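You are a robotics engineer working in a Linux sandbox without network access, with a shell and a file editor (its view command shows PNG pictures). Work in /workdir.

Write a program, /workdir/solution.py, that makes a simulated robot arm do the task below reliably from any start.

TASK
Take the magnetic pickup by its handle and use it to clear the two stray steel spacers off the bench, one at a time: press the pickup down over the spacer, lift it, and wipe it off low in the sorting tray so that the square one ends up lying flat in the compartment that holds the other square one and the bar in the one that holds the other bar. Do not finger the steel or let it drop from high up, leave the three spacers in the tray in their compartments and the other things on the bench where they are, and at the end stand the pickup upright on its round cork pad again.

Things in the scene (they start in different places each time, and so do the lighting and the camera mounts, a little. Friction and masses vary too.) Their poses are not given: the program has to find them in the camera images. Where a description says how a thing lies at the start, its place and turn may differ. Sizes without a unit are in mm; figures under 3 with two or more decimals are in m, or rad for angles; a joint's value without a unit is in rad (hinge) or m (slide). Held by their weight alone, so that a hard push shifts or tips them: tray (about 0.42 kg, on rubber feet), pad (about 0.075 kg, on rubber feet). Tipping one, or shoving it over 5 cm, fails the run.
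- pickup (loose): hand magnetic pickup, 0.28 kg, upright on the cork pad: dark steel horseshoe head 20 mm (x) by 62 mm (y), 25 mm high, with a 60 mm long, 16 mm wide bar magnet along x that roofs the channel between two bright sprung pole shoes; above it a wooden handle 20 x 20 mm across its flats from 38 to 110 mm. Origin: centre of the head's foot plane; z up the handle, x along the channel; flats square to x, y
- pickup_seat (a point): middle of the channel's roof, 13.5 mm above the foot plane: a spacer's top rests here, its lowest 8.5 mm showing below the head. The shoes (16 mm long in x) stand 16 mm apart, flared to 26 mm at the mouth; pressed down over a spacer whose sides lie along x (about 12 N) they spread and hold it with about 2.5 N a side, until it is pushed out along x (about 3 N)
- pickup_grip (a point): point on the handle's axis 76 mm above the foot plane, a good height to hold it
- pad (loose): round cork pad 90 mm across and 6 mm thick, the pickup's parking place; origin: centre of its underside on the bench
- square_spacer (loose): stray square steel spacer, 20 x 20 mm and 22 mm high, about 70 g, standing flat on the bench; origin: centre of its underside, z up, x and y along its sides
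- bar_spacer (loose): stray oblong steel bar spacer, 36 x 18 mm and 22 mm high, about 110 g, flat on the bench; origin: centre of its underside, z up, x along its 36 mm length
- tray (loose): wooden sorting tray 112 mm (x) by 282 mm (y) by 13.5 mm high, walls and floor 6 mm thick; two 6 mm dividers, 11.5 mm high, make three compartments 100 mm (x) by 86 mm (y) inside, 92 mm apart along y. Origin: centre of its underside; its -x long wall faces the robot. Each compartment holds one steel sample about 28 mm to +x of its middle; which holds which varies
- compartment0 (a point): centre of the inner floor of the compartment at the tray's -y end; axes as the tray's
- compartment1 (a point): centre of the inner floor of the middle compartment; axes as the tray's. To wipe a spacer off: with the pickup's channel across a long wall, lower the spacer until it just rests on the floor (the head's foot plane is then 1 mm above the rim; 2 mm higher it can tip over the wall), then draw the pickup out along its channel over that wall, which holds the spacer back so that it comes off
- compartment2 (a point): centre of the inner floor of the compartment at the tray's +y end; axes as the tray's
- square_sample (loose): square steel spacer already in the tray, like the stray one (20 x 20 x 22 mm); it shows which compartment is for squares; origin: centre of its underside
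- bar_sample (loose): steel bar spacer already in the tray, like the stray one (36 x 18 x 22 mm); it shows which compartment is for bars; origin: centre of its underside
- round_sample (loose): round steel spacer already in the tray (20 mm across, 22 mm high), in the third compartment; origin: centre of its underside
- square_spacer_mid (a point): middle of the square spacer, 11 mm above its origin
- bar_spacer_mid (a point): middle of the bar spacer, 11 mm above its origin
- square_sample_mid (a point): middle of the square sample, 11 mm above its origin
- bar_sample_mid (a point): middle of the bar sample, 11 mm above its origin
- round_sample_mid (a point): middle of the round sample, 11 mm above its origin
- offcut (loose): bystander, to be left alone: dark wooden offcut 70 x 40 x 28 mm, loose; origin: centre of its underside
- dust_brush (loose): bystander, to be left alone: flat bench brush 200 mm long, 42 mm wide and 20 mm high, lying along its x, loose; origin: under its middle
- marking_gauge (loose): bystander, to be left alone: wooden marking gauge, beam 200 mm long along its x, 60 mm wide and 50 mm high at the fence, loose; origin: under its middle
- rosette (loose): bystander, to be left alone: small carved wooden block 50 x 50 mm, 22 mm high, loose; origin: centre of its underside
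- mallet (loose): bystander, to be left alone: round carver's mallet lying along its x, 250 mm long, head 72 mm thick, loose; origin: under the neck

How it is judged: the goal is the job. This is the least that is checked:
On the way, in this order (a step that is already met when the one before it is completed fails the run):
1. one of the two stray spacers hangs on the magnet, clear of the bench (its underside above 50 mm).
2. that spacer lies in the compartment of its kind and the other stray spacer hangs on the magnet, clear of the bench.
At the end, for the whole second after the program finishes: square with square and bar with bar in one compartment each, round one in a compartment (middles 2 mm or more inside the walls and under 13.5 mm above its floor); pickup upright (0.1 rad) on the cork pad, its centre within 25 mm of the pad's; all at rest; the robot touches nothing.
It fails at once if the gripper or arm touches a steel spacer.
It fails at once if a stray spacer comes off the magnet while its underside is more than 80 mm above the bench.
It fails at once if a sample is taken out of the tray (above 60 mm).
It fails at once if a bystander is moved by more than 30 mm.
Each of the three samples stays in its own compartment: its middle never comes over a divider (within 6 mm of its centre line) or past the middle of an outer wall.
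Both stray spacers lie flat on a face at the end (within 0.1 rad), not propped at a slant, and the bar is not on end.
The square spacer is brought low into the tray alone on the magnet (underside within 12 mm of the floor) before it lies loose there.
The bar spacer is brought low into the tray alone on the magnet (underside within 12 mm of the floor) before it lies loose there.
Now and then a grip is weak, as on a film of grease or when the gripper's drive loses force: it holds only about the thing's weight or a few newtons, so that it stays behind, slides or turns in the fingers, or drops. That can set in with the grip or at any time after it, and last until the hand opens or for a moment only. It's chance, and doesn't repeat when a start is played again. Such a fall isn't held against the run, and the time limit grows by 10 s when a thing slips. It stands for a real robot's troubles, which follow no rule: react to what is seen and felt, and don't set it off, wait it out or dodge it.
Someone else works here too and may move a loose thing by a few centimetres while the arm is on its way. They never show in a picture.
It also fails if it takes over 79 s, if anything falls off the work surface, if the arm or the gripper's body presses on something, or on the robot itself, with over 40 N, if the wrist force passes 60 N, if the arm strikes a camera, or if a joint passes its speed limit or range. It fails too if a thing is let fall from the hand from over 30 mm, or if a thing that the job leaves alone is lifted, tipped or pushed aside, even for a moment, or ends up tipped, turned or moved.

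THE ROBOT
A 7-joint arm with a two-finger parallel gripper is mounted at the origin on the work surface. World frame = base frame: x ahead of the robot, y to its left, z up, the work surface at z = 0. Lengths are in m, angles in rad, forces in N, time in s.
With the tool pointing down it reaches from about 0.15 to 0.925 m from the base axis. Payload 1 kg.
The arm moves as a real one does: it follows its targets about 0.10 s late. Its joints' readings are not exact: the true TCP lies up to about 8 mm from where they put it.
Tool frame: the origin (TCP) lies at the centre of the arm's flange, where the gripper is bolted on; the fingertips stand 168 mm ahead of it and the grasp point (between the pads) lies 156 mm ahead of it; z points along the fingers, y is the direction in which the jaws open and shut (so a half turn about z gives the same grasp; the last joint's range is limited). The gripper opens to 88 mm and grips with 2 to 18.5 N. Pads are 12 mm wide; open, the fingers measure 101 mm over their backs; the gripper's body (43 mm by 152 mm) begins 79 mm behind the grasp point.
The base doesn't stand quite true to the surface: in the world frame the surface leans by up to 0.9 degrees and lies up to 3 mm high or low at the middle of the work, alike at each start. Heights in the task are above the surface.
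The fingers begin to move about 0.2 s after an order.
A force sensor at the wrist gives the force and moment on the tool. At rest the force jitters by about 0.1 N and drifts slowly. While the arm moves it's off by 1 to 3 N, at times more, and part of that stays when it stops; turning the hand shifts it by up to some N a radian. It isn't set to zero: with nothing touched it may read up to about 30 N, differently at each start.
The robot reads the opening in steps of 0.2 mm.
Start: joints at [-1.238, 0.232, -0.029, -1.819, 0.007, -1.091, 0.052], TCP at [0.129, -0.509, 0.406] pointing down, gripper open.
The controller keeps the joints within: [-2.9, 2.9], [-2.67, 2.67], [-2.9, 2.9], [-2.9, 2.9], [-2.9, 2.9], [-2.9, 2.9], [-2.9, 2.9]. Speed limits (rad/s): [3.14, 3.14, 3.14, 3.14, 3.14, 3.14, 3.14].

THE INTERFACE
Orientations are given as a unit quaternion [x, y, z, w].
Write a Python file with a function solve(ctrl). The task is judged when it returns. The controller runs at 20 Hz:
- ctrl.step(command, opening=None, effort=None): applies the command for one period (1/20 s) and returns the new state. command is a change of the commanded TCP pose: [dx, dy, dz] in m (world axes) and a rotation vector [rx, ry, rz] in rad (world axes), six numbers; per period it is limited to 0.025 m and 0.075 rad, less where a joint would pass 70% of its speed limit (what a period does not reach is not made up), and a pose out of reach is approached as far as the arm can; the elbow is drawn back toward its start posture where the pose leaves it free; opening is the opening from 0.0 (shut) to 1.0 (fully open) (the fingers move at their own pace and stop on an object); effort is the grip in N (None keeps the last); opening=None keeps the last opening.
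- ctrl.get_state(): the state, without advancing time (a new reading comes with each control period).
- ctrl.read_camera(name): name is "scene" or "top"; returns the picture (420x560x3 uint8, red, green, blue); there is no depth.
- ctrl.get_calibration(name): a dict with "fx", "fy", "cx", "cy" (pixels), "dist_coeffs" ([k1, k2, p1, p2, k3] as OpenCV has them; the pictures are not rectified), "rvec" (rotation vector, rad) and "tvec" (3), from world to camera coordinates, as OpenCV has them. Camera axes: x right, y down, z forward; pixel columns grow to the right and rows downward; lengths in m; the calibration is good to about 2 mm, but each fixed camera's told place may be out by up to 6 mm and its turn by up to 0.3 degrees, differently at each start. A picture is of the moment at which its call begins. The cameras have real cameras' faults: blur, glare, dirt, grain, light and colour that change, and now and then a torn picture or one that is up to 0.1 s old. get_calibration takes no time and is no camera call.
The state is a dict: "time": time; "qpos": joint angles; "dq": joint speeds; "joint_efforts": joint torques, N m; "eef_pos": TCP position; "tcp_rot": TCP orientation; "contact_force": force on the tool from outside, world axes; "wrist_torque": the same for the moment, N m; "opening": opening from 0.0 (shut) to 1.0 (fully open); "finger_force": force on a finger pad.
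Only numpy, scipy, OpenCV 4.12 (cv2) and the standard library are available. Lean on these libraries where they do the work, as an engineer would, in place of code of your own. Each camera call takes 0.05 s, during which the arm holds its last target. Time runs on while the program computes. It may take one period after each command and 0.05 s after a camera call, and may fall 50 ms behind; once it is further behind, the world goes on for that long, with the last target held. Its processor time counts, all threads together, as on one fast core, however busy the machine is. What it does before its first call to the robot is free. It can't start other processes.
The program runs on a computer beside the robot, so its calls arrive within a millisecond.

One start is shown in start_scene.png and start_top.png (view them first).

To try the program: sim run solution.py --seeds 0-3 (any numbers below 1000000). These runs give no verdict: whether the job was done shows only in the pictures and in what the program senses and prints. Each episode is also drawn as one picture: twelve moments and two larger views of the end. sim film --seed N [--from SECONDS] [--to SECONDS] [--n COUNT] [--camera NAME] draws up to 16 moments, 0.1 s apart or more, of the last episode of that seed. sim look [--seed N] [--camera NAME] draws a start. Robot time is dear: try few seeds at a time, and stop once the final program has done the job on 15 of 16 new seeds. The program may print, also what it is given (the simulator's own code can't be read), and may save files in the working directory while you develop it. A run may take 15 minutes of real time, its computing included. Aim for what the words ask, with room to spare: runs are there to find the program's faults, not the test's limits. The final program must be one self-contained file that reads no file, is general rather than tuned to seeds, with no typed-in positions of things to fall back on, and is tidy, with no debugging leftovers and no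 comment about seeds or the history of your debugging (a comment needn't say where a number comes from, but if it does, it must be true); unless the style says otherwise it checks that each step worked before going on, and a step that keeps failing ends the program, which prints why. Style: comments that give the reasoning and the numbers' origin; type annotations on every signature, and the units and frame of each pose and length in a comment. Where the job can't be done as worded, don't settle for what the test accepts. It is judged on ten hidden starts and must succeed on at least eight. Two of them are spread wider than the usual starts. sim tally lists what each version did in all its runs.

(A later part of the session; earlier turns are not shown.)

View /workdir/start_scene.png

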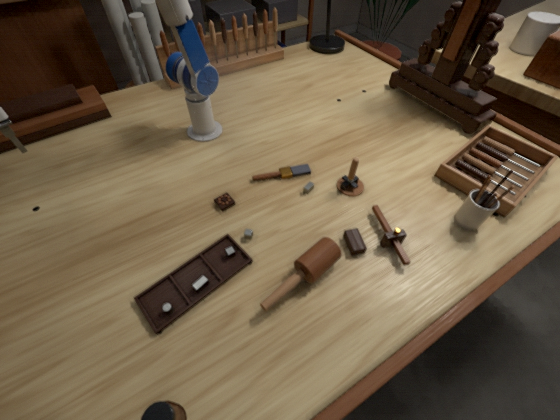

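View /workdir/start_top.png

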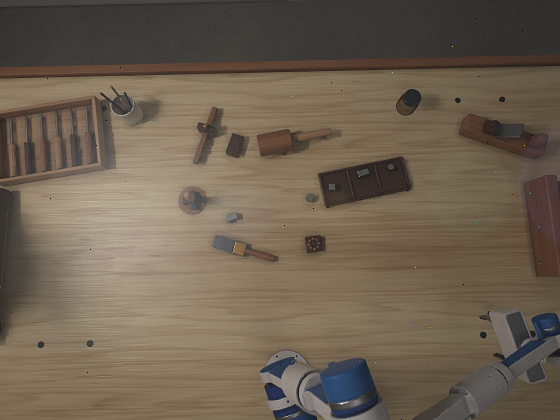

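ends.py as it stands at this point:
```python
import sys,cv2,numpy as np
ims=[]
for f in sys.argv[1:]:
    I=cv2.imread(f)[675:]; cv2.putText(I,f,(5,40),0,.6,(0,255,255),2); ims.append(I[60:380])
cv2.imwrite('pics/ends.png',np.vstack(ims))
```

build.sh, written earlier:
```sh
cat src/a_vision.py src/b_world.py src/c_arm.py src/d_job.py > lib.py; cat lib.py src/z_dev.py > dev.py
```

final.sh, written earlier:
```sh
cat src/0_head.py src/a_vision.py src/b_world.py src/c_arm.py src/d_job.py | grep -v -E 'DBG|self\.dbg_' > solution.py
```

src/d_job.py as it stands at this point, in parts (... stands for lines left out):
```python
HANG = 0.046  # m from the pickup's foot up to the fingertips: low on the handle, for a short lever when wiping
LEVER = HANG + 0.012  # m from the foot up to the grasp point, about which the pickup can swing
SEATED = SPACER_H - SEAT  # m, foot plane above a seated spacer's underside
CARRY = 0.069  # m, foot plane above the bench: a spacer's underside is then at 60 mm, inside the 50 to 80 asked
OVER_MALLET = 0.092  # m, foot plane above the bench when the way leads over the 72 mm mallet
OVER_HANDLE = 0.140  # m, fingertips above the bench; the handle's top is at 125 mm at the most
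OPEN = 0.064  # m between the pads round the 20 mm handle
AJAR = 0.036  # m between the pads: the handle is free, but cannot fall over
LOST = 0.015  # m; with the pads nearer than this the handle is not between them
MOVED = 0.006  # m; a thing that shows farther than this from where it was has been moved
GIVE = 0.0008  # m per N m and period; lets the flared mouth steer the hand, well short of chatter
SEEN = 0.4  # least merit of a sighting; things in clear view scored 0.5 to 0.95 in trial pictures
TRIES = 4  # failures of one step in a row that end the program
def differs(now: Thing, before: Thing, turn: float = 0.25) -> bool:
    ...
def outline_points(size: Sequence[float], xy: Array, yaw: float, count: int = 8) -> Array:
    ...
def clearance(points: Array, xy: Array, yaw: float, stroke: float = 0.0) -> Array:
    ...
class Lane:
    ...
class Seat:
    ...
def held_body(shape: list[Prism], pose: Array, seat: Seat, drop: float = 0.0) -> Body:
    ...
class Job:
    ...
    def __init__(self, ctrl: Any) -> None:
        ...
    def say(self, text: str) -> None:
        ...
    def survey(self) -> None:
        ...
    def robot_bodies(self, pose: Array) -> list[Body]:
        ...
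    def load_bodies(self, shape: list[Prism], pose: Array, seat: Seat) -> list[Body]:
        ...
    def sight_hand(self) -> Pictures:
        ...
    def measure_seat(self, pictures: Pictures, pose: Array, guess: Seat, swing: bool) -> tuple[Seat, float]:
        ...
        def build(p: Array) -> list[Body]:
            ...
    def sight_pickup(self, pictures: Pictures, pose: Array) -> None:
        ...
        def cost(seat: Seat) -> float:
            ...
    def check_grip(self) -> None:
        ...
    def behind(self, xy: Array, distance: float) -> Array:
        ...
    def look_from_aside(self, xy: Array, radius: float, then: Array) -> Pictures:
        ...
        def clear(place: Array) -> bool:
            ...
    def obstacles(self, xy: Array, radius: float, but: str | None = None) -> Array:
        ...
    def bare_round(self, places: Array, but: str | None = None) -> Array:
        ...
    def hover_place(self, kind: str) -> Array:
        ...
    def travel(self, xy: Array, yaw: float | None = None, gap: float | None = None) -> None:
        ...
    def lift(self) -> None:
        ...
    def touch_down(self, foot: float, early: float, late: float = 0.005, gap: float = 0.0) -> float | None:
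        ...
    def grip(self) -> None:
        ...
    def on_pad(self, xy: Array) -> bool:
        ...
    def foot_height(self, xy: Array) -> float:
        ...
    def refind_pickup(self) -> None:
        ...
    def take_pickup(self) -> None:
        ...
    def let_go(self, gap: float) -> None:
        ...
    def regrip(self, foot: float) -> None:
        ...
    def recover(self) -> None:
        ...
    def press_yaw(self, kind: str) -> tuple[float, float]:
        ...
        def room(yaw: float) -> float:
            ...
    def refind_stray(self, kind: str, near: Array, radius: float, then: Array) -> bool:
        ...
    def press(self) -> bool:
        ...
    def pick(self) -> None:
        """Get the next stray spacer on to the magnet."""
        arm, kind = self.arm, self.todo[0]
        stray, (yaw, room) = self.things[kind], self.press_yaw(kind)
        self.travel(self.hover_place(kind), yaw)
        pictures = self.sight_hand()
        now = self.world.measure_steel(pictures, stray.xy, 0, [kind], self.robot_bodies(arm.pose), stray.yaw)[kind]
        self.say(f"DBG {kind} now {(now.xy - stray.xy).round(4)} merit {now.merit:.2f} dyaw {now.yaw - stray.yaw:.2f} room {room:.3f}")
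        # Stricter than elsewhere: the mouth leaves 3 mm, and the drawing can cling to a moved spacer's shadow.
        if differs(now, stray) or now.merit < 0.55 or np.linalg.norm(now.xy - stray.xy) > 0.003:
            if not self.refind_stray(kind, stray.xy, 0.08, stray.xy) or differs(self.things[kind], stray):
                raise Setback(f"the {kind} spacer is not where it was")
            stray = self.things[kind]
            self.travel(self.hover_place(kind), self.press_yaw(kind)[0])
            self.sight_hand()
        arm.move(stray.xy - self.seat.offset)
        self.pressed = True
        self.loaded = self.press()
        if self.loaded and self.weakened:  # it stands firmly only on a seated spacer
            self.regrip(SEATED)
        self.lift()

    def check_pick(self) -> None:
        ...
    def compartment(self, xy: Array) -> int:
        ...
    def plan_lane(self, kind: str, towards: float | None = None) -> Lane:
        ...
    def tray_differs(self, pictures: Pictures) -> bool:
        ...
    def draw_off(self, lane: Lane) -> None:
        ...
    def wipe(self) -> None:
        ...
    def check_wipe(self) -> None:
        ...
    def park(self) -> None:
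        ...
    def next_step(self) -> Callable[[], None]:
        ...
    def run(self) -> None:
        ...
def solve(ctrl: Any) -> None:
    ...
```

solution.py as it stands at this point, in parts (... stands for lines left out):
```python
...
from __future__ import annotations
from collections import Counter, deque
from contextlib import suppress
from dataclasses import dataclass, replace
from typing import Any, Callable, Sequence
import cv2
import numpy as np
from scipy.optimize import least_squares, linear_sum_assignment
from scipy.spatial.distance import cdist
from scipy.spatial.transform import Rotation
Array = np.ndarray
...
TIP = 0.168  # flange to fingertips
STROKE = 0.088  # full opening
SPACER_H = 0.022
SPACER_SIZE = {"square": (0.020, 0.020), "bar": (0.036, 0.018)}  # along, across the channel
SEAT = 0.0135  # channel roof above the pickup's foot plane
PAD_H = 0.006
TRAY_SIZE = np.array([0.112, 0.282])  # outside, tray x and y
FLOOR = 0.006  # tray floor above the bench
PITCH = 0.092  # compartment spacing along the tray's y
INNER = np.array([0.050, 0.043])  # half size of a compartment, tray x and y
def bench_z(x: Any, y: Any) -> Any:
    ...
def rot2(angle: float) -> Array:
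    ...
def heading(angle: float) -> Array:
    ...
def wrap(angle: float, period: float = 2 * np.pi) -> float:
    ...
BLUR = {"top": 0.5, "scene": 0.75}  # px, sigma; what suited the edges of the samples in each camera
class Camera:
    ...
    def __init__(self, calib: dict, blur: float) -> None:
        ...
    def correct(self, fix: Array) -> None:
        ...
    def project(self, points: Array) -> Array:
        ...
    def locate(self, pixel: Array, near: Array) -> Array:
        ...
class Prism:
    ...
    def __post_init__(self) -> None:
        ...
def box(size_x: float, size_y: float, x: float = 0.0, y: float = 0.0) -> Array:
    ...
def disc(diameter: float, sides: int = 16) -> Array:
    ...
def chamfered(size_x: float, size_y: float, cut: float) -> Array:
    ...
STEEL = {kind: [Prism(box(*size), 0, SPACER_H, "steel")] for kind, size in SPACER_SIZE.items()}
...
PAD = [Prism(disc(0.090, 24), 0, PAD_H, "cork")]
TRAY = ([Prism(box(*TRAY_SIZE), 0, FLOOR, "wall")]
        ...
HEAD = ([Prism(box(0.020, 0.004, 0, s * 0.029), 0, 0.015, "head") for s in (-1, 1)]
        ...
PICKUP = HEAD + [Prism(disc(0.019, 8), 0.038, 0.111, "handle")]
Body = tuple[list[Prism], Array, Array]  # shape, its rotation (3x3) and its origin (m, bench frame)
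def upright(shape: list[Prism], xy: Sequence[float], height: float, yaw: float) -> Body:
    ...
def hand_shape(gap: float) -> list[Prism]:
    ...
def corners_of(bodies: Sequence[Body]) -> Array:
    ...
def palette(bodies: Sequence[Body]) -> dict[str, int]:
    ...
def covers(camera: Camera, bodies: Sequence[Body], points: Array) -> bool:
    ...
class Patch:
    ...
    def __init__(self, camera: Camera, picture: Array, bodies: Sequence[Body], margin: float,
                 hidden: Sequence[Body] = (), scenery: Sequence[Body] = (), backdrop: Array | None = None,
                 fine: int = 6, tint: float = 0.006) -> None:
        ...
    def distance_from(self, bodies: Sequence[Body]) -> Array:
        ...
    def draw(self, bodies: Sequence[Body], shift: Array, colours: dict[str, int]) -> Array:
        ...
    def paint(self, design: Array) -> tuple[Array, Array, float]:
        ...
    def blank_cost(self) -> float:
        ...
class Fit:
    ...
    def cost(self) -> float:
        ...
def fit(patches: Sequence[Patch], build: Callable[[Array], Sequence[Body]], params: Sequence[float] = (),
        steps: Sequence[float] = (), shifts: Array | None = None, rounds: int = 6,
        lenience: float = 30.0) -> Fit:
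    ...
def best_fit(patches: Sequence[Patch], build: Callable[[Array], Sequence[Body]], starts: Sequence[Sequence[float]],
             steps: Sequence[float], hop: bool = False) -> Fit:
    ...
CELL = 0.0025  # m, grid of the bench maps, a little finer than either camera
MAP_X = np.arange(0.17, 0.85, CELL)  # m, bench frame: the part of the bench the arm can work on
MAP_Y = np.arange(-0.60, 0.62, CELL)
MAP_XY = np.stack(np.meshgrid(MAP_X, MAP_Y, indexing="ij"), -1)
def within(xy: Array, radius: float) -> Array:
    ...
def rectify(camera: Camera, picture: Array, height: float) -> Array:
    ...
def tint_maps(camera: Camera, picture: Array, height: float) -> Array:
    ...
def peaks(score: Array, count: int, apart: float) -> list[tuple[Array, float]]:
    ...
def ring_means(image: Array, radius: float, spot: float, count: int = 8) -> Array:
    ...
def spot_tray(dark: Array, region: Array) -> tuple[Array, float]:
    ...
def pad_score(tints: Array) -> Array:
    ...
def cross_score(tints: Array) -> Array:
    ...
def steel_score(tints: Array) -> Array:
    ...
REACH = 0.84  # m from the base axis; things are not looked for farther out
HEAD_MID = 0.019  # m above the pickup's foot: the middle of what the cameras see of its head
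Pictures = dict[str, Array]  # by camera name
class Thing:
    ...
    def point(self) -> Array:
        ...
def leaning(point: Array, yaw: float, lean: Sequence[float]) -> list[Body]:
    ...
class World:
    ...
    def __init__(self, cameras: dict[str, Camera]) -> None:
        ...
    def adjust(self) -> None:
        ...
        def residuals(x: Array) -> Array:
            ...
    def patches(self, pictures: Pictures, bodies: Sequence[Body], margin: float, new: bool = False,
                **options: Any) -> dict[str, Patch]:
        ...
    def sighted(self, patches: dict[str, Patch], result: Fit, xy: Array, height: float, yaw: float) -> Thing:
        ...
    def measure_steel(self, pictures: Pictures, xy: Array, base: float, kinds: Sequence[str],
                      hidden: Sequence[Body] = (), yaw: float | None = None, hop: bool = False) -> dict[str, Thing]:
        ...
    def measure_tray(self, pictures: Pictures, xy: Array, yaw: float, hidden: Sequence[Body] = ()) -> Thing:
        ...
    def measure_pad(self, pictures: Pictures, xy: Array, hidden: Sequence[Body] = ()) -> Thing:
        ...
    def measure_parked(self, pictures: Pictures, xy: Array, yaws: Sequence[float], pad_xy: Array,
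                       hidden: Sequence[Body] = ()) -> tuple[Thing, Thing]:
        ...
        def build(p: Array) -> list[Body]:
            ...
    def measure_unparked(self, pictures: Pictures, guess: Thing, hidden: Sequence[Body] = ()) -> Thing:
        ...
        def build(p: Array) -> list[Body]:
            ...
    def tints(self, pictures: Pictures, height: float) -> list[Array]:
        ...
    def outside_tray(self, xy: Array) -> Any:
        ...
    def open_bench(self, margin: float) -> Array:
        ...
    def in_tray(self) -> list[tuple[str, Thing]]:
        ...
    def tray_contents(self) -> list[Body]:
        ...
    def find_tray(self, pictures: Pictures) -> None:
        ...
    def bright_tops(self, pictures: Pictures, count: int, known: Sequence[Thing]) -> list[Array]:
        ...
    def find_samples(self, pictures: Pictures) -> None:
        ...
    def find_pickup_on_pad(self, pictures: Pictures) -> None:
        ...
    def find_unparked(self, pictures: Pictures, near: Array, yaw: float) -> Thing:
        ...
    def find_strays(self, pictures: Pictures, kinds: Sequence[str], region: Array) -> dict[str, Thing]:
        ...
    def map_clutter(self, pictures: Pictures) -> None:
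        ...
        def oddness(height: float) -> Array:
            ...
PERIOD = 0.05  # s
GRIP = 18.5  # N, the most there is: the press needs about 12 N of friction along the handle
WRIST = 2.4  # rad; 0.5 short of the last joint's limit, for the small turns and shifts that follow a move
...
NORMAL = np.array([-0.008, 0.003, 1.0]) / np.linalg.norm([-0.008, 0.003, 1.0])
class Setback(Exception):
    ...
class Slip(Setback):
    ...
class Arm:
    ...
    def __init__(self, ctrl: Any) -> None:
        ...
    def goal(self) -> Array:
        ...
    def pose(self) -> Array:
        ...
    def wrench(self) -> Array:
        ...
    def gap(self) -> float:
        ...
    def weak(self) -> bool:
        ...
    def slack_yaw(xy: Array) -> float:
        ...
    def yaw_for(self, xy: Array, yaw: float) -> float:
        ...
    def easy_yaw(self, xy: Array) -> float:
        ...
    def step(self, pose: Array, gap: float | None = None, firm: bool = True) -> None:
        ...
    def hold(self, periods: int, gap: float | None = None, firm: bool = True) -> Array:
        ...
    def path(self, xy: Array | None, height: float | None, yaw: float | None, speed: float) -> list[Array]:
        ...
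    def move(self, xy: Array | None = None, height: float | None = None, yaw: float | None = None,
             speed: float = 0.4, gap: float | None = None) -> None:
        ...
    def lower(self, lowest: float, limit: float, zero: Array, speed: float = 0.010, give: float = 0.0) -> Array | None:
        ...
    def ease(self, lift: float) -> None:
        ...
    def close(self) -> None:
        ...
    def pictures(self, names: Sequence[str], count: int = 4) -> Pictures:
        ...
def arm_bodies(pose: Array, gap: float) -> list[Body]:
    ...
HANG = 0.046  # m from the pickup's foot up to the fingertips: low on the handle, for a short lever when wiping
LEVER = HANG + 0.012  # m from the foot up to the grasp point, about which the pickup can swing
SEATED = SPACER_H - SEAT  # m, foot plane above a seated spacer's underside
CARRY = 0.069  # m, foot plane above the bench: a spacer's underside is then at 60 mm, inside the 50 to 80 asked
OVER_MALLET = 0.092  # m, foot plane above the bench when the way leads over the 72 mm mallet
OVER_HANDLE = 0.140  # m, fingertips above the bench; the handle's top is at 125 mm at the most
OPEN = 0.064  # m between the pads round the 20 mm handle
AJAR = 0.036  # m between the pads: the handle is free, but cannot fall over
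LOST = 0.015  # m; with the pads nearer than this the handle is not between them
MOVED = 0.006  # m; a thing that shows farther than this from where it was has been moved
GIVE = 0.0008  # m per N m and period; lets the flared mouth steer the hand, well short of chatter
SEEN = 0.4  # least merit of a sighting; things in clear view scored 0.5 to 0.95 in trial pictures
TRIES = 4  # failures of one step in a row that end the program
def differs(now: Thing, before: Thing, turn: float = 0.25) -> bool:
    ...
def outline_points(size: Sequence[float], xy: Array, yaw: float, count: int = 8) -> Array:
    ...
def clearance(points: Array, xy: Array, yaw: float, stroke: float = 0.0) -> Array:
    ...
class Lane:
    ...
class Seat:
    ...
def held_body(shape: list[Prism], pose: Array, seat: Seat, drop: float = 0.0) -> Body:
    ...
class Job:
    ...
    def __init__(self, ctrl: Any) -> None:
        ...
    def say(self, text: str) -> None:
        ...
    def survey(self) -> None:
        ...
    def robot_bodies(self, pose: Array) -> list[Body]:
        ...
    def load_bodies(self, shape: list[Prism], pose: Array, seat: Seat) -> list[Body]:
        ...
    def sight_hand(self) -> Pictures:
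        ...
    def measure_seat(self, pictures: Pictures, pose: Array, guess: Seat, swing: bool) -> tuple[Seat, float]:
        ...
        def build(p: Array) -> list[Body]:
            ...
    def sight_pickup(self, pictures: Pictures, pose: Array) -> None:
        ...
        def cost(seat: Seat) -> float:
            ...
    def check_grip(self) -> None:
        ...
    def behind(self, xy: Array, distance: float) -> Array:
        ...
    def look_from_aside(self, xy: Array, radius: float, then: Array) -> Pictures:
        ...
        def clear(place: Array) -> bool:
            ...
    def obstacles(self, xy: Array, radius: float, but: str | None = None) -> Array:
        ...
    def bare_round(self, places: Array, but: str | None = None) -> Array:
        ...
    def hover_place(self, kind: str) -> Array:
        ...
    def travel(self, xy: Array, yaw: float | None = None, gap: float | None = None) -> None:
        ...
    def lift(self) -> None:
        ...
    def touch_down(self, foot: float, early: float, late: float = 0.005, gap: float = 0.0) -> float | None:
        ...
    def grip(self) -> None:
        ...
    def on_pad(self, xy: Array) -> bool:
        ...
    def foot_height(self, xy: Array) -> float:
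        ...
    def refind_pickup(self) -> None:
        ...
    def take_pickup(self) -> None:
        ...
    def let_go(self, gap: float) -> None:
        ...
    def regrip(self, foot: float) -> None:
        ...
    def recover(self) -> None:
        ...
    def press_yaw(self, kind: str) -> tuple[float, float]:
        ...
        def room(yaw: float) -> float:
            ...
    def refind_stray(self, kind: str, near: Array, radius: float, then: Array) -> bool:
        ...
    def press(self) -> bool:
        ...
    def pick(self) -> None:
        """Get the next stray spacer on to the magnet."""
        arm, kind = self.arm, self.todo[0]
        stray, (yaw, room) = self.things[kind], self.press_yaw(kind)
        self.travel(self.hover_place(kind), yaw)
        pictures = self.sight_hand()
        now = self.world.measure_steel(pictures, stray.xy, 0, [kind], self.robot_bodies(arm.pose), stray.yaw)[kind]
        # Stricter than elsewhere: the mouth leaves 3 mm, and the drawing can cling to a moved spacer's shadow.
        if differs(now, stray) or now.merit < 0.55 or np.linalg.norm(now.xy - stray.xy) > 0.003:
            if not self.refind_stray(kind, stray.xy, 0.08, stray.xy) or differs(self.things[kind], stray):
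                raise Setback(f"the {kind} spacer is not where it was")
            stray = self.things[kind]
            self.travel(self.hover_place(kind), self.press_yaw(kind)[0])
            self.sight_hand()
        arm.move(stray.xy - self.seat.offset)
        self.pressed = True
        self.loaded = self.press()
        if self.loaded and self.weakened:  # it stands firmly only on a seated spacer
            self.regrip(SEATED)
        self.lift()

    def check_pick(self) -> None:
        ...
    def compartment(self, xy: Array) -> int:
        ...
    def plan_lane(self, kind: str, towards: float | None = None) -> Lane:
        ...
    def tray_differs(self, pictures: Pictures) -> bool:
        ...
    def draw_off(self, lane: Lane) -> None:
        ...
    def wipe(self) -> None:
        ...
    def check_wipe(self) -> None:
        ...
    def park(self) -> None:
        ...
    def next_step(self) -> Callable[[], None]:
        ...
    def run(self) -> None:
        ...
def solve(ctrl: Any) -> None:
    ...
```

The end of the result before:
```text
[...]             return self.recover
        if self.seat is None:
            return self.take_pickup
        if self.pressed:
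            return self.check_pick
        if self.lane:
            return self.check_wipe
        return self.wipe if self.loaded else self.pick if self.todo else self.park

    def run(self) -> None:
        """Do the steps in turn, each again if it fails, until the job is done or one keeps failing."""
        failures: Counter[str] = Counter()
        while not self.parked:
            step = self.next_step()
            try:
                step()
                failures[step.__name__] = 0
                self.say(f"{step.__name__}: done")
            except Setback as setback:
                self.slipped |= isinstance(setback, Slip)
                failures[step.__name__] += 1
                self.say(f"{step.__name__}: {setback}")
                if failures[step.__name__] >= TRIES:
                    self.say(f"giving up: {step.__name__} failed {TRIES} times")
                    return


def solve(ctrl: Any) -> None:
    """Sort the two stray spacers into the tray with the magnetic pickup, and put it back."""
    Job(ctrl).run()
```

```bash
cd /workdir; sed -i 's/stray, (yaw, room) = self.things\[kind\], self.press_yaw(kind)/stray = self.things[kind]/; s/self.travel(self.hover_place(kind), yaw)/self.travel(self.hover_place(kind), self.press_yaw(kind)[0])/; s/ room {room:.3f}//' src/d_job.py; sh final.sh; sh build.sh; python3 -m pyflakes solution.py; cat > go.sh <<'E'
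sim run solution.py --seeds $1 > o_$1.txt; grep -v -E "(survey|take_pickup|pick|wipe): done|printed|drawn" o_$1.txt | cut -c1-200; python3 ends.py $(grep -o 'pics/film.*png' o_$1.txt); sim tally | tail -2
E
sh go.sh 2001-2004
```

View /workdir/pics/ends.png

```text
seed 2001: ran (51.65 s, 3.55 s of it while the program computed)
  peaks (forces smoothed over 0.04 s; joint_speed as a share of its limit): {'wrist_N': 10.15, 'joint_speed': 0.52}
     50.4 s  park: done
seed 2002: ran (53.43 s, 6.33 s of it while the program computed)
  peaks (forces smoothed over 0.04 s; joint_speed as a share of its limit): {'wrist_N': 9.72, 'joint_speed': 0.35}
     52.1 s  park: done
seed 2003: ran (49.49 s, 3.64 s of it while the program computed)
  peaks (forces smoothed over 0.04 s; joint_speed as a share of its limit): {'wrist_N': 10.3, 'joint_speed': 0.45}
     48.1 s  park: done
seed 2004: ran (60.74 s, 4.34 s of it while the program computed)
  peaks (forces smoothed over 0.04 s; joint_speed as a share of its limit): {'wrist_N': 11.02, 'joint_speed': 0.53}; upsets: ['square_spacer was moved 35 mm at 11.4 s']
     14.4 s  pick: the square spacer is not where it was
     59.4 s  park: done
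4 run
version 12, dev.py: 4 runs, on seeds 103,117-118,136; peak wrist force 12 N, highest fall 1 mm, largest shift of a thing to be left alone 0 mm
version 13, solution.py as it stands: 4 runs, on seeds 2001-2004; peak wrist force 11 N, highest fall 1 mm, largest shift of a thing to be left alone 0 mm
```

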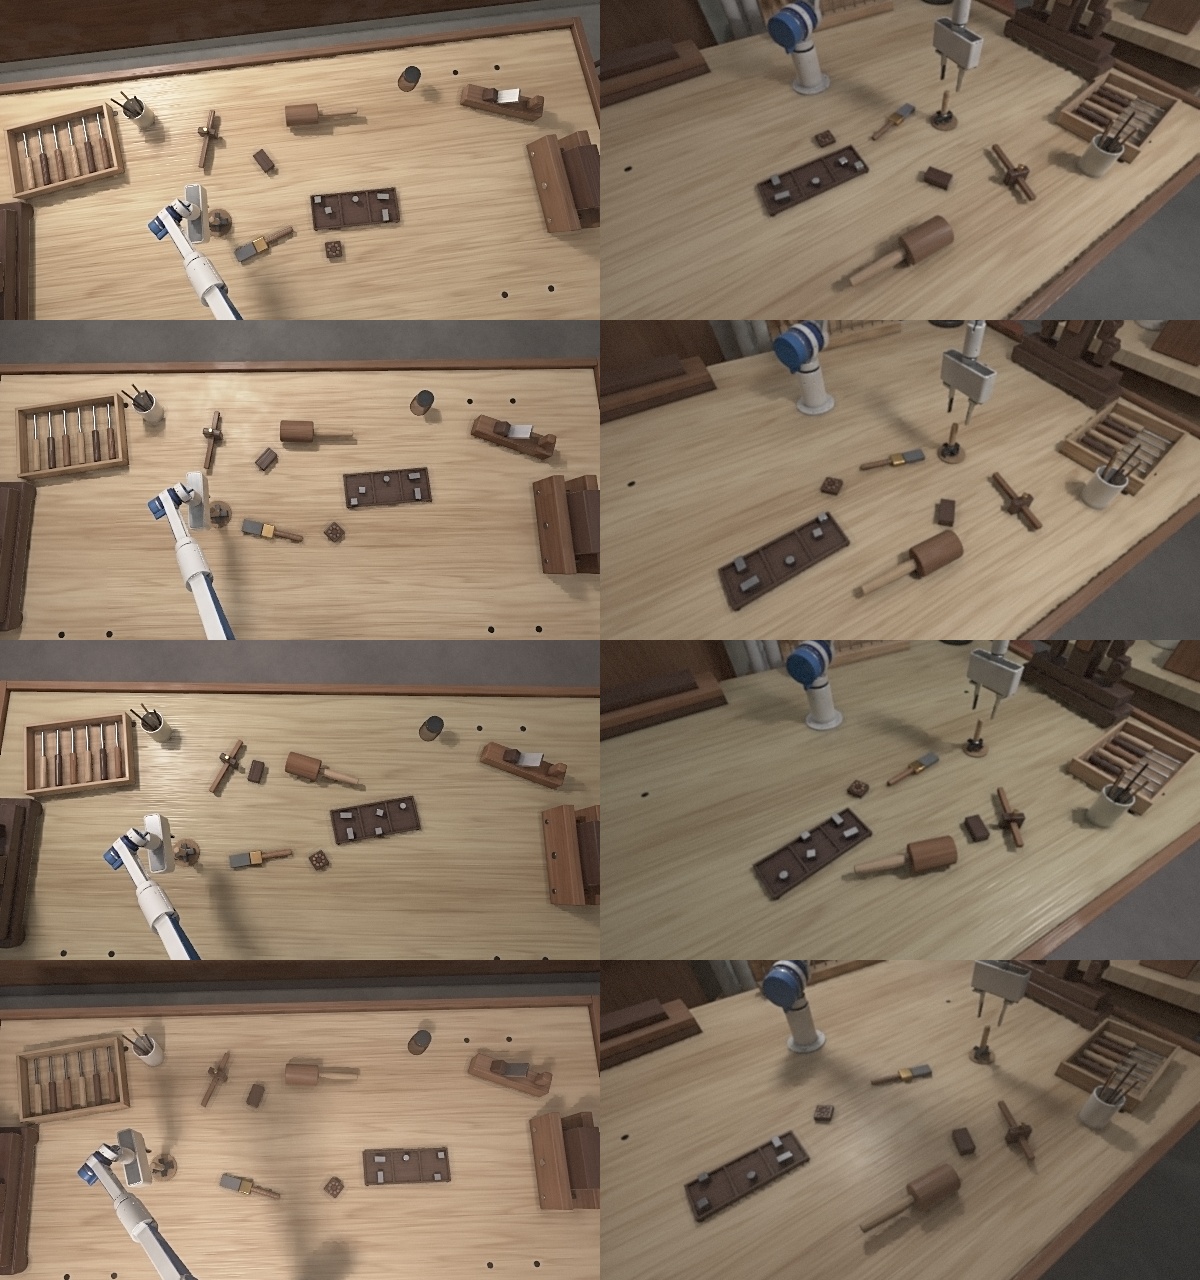

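```bash
cd /workdir; sh go.sh 2005-2008
```

View /workdir/pics/ends.png

```text
seed 2005: ran (53.64 s, 3.99 s of it while the program computed)
  peaks (forces smoothed over 0.04 s; joint_speed as a share of its limit): {'wrist_N': 11.0, 'joint_speed': 0.5}; upsets: ['square_spacer was moved 27 mm at 4.6 s']
     13.5 s  pick: the square spacer is not where it was
     52.3 s  park: done
seed 2006: ran (67.38 s, 4.93 s of it while the program computed)
  peaks (forces smoothed over 0.04 s; joint_speed as a share of its limit): {'wrist_N': 17.29, 'joint_speed': 0.5}; upsets: ['square_spacer was moved 24 mm at 9.8 s']
     12.2 s  pick: the square spacer is not where it was
     19.0 s  pick: the grip has to be renewed
     25.7 s  recover: done
     27.6 s  check_pick: the square spacer stayed on the bench
     66.0 s  park: done
seed 2007: ran (53.4 s, 3.7 s of it while the program computed)
  peaks (forces smoothed over 0.04 s; joint_speed as a share of its limit): {'wrist_N': 8.97, 'joint_speed': 0.52}; upsets: ['square_spacer was moved 34 mm at 4.7 s']
     12.1 s  pick: the square spacer is not where it was
     52.0 s  park: done
seed 2008: ran (62.33 s, 4.13 s of it while the program computed)
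  peaks (forces smoothed over 0.04 s; joint_speed as a share of its limit): {'wrist_N': 14.97, 'joint_speed': 0.49}
     14.9 s  pick: the grip has to be renewed
     22.5 s  recover: done
     23.9 s  check_pick: the square spacer stayed on the bench
     61.0 s  park: done
4 run
version 12, dev.py: 4 runs, on seeds 103,117-118,136; peak wrist force 12 N, highest fall 1 mm, largest shift of a thing to be left alone 0 mm
version 13, solution.py as it stands: 8 runs, on seeds 2001-2008; peak wrist force 17 N, highest fall 1 mm, largest shift of a thing to be left alone 0 mm
```

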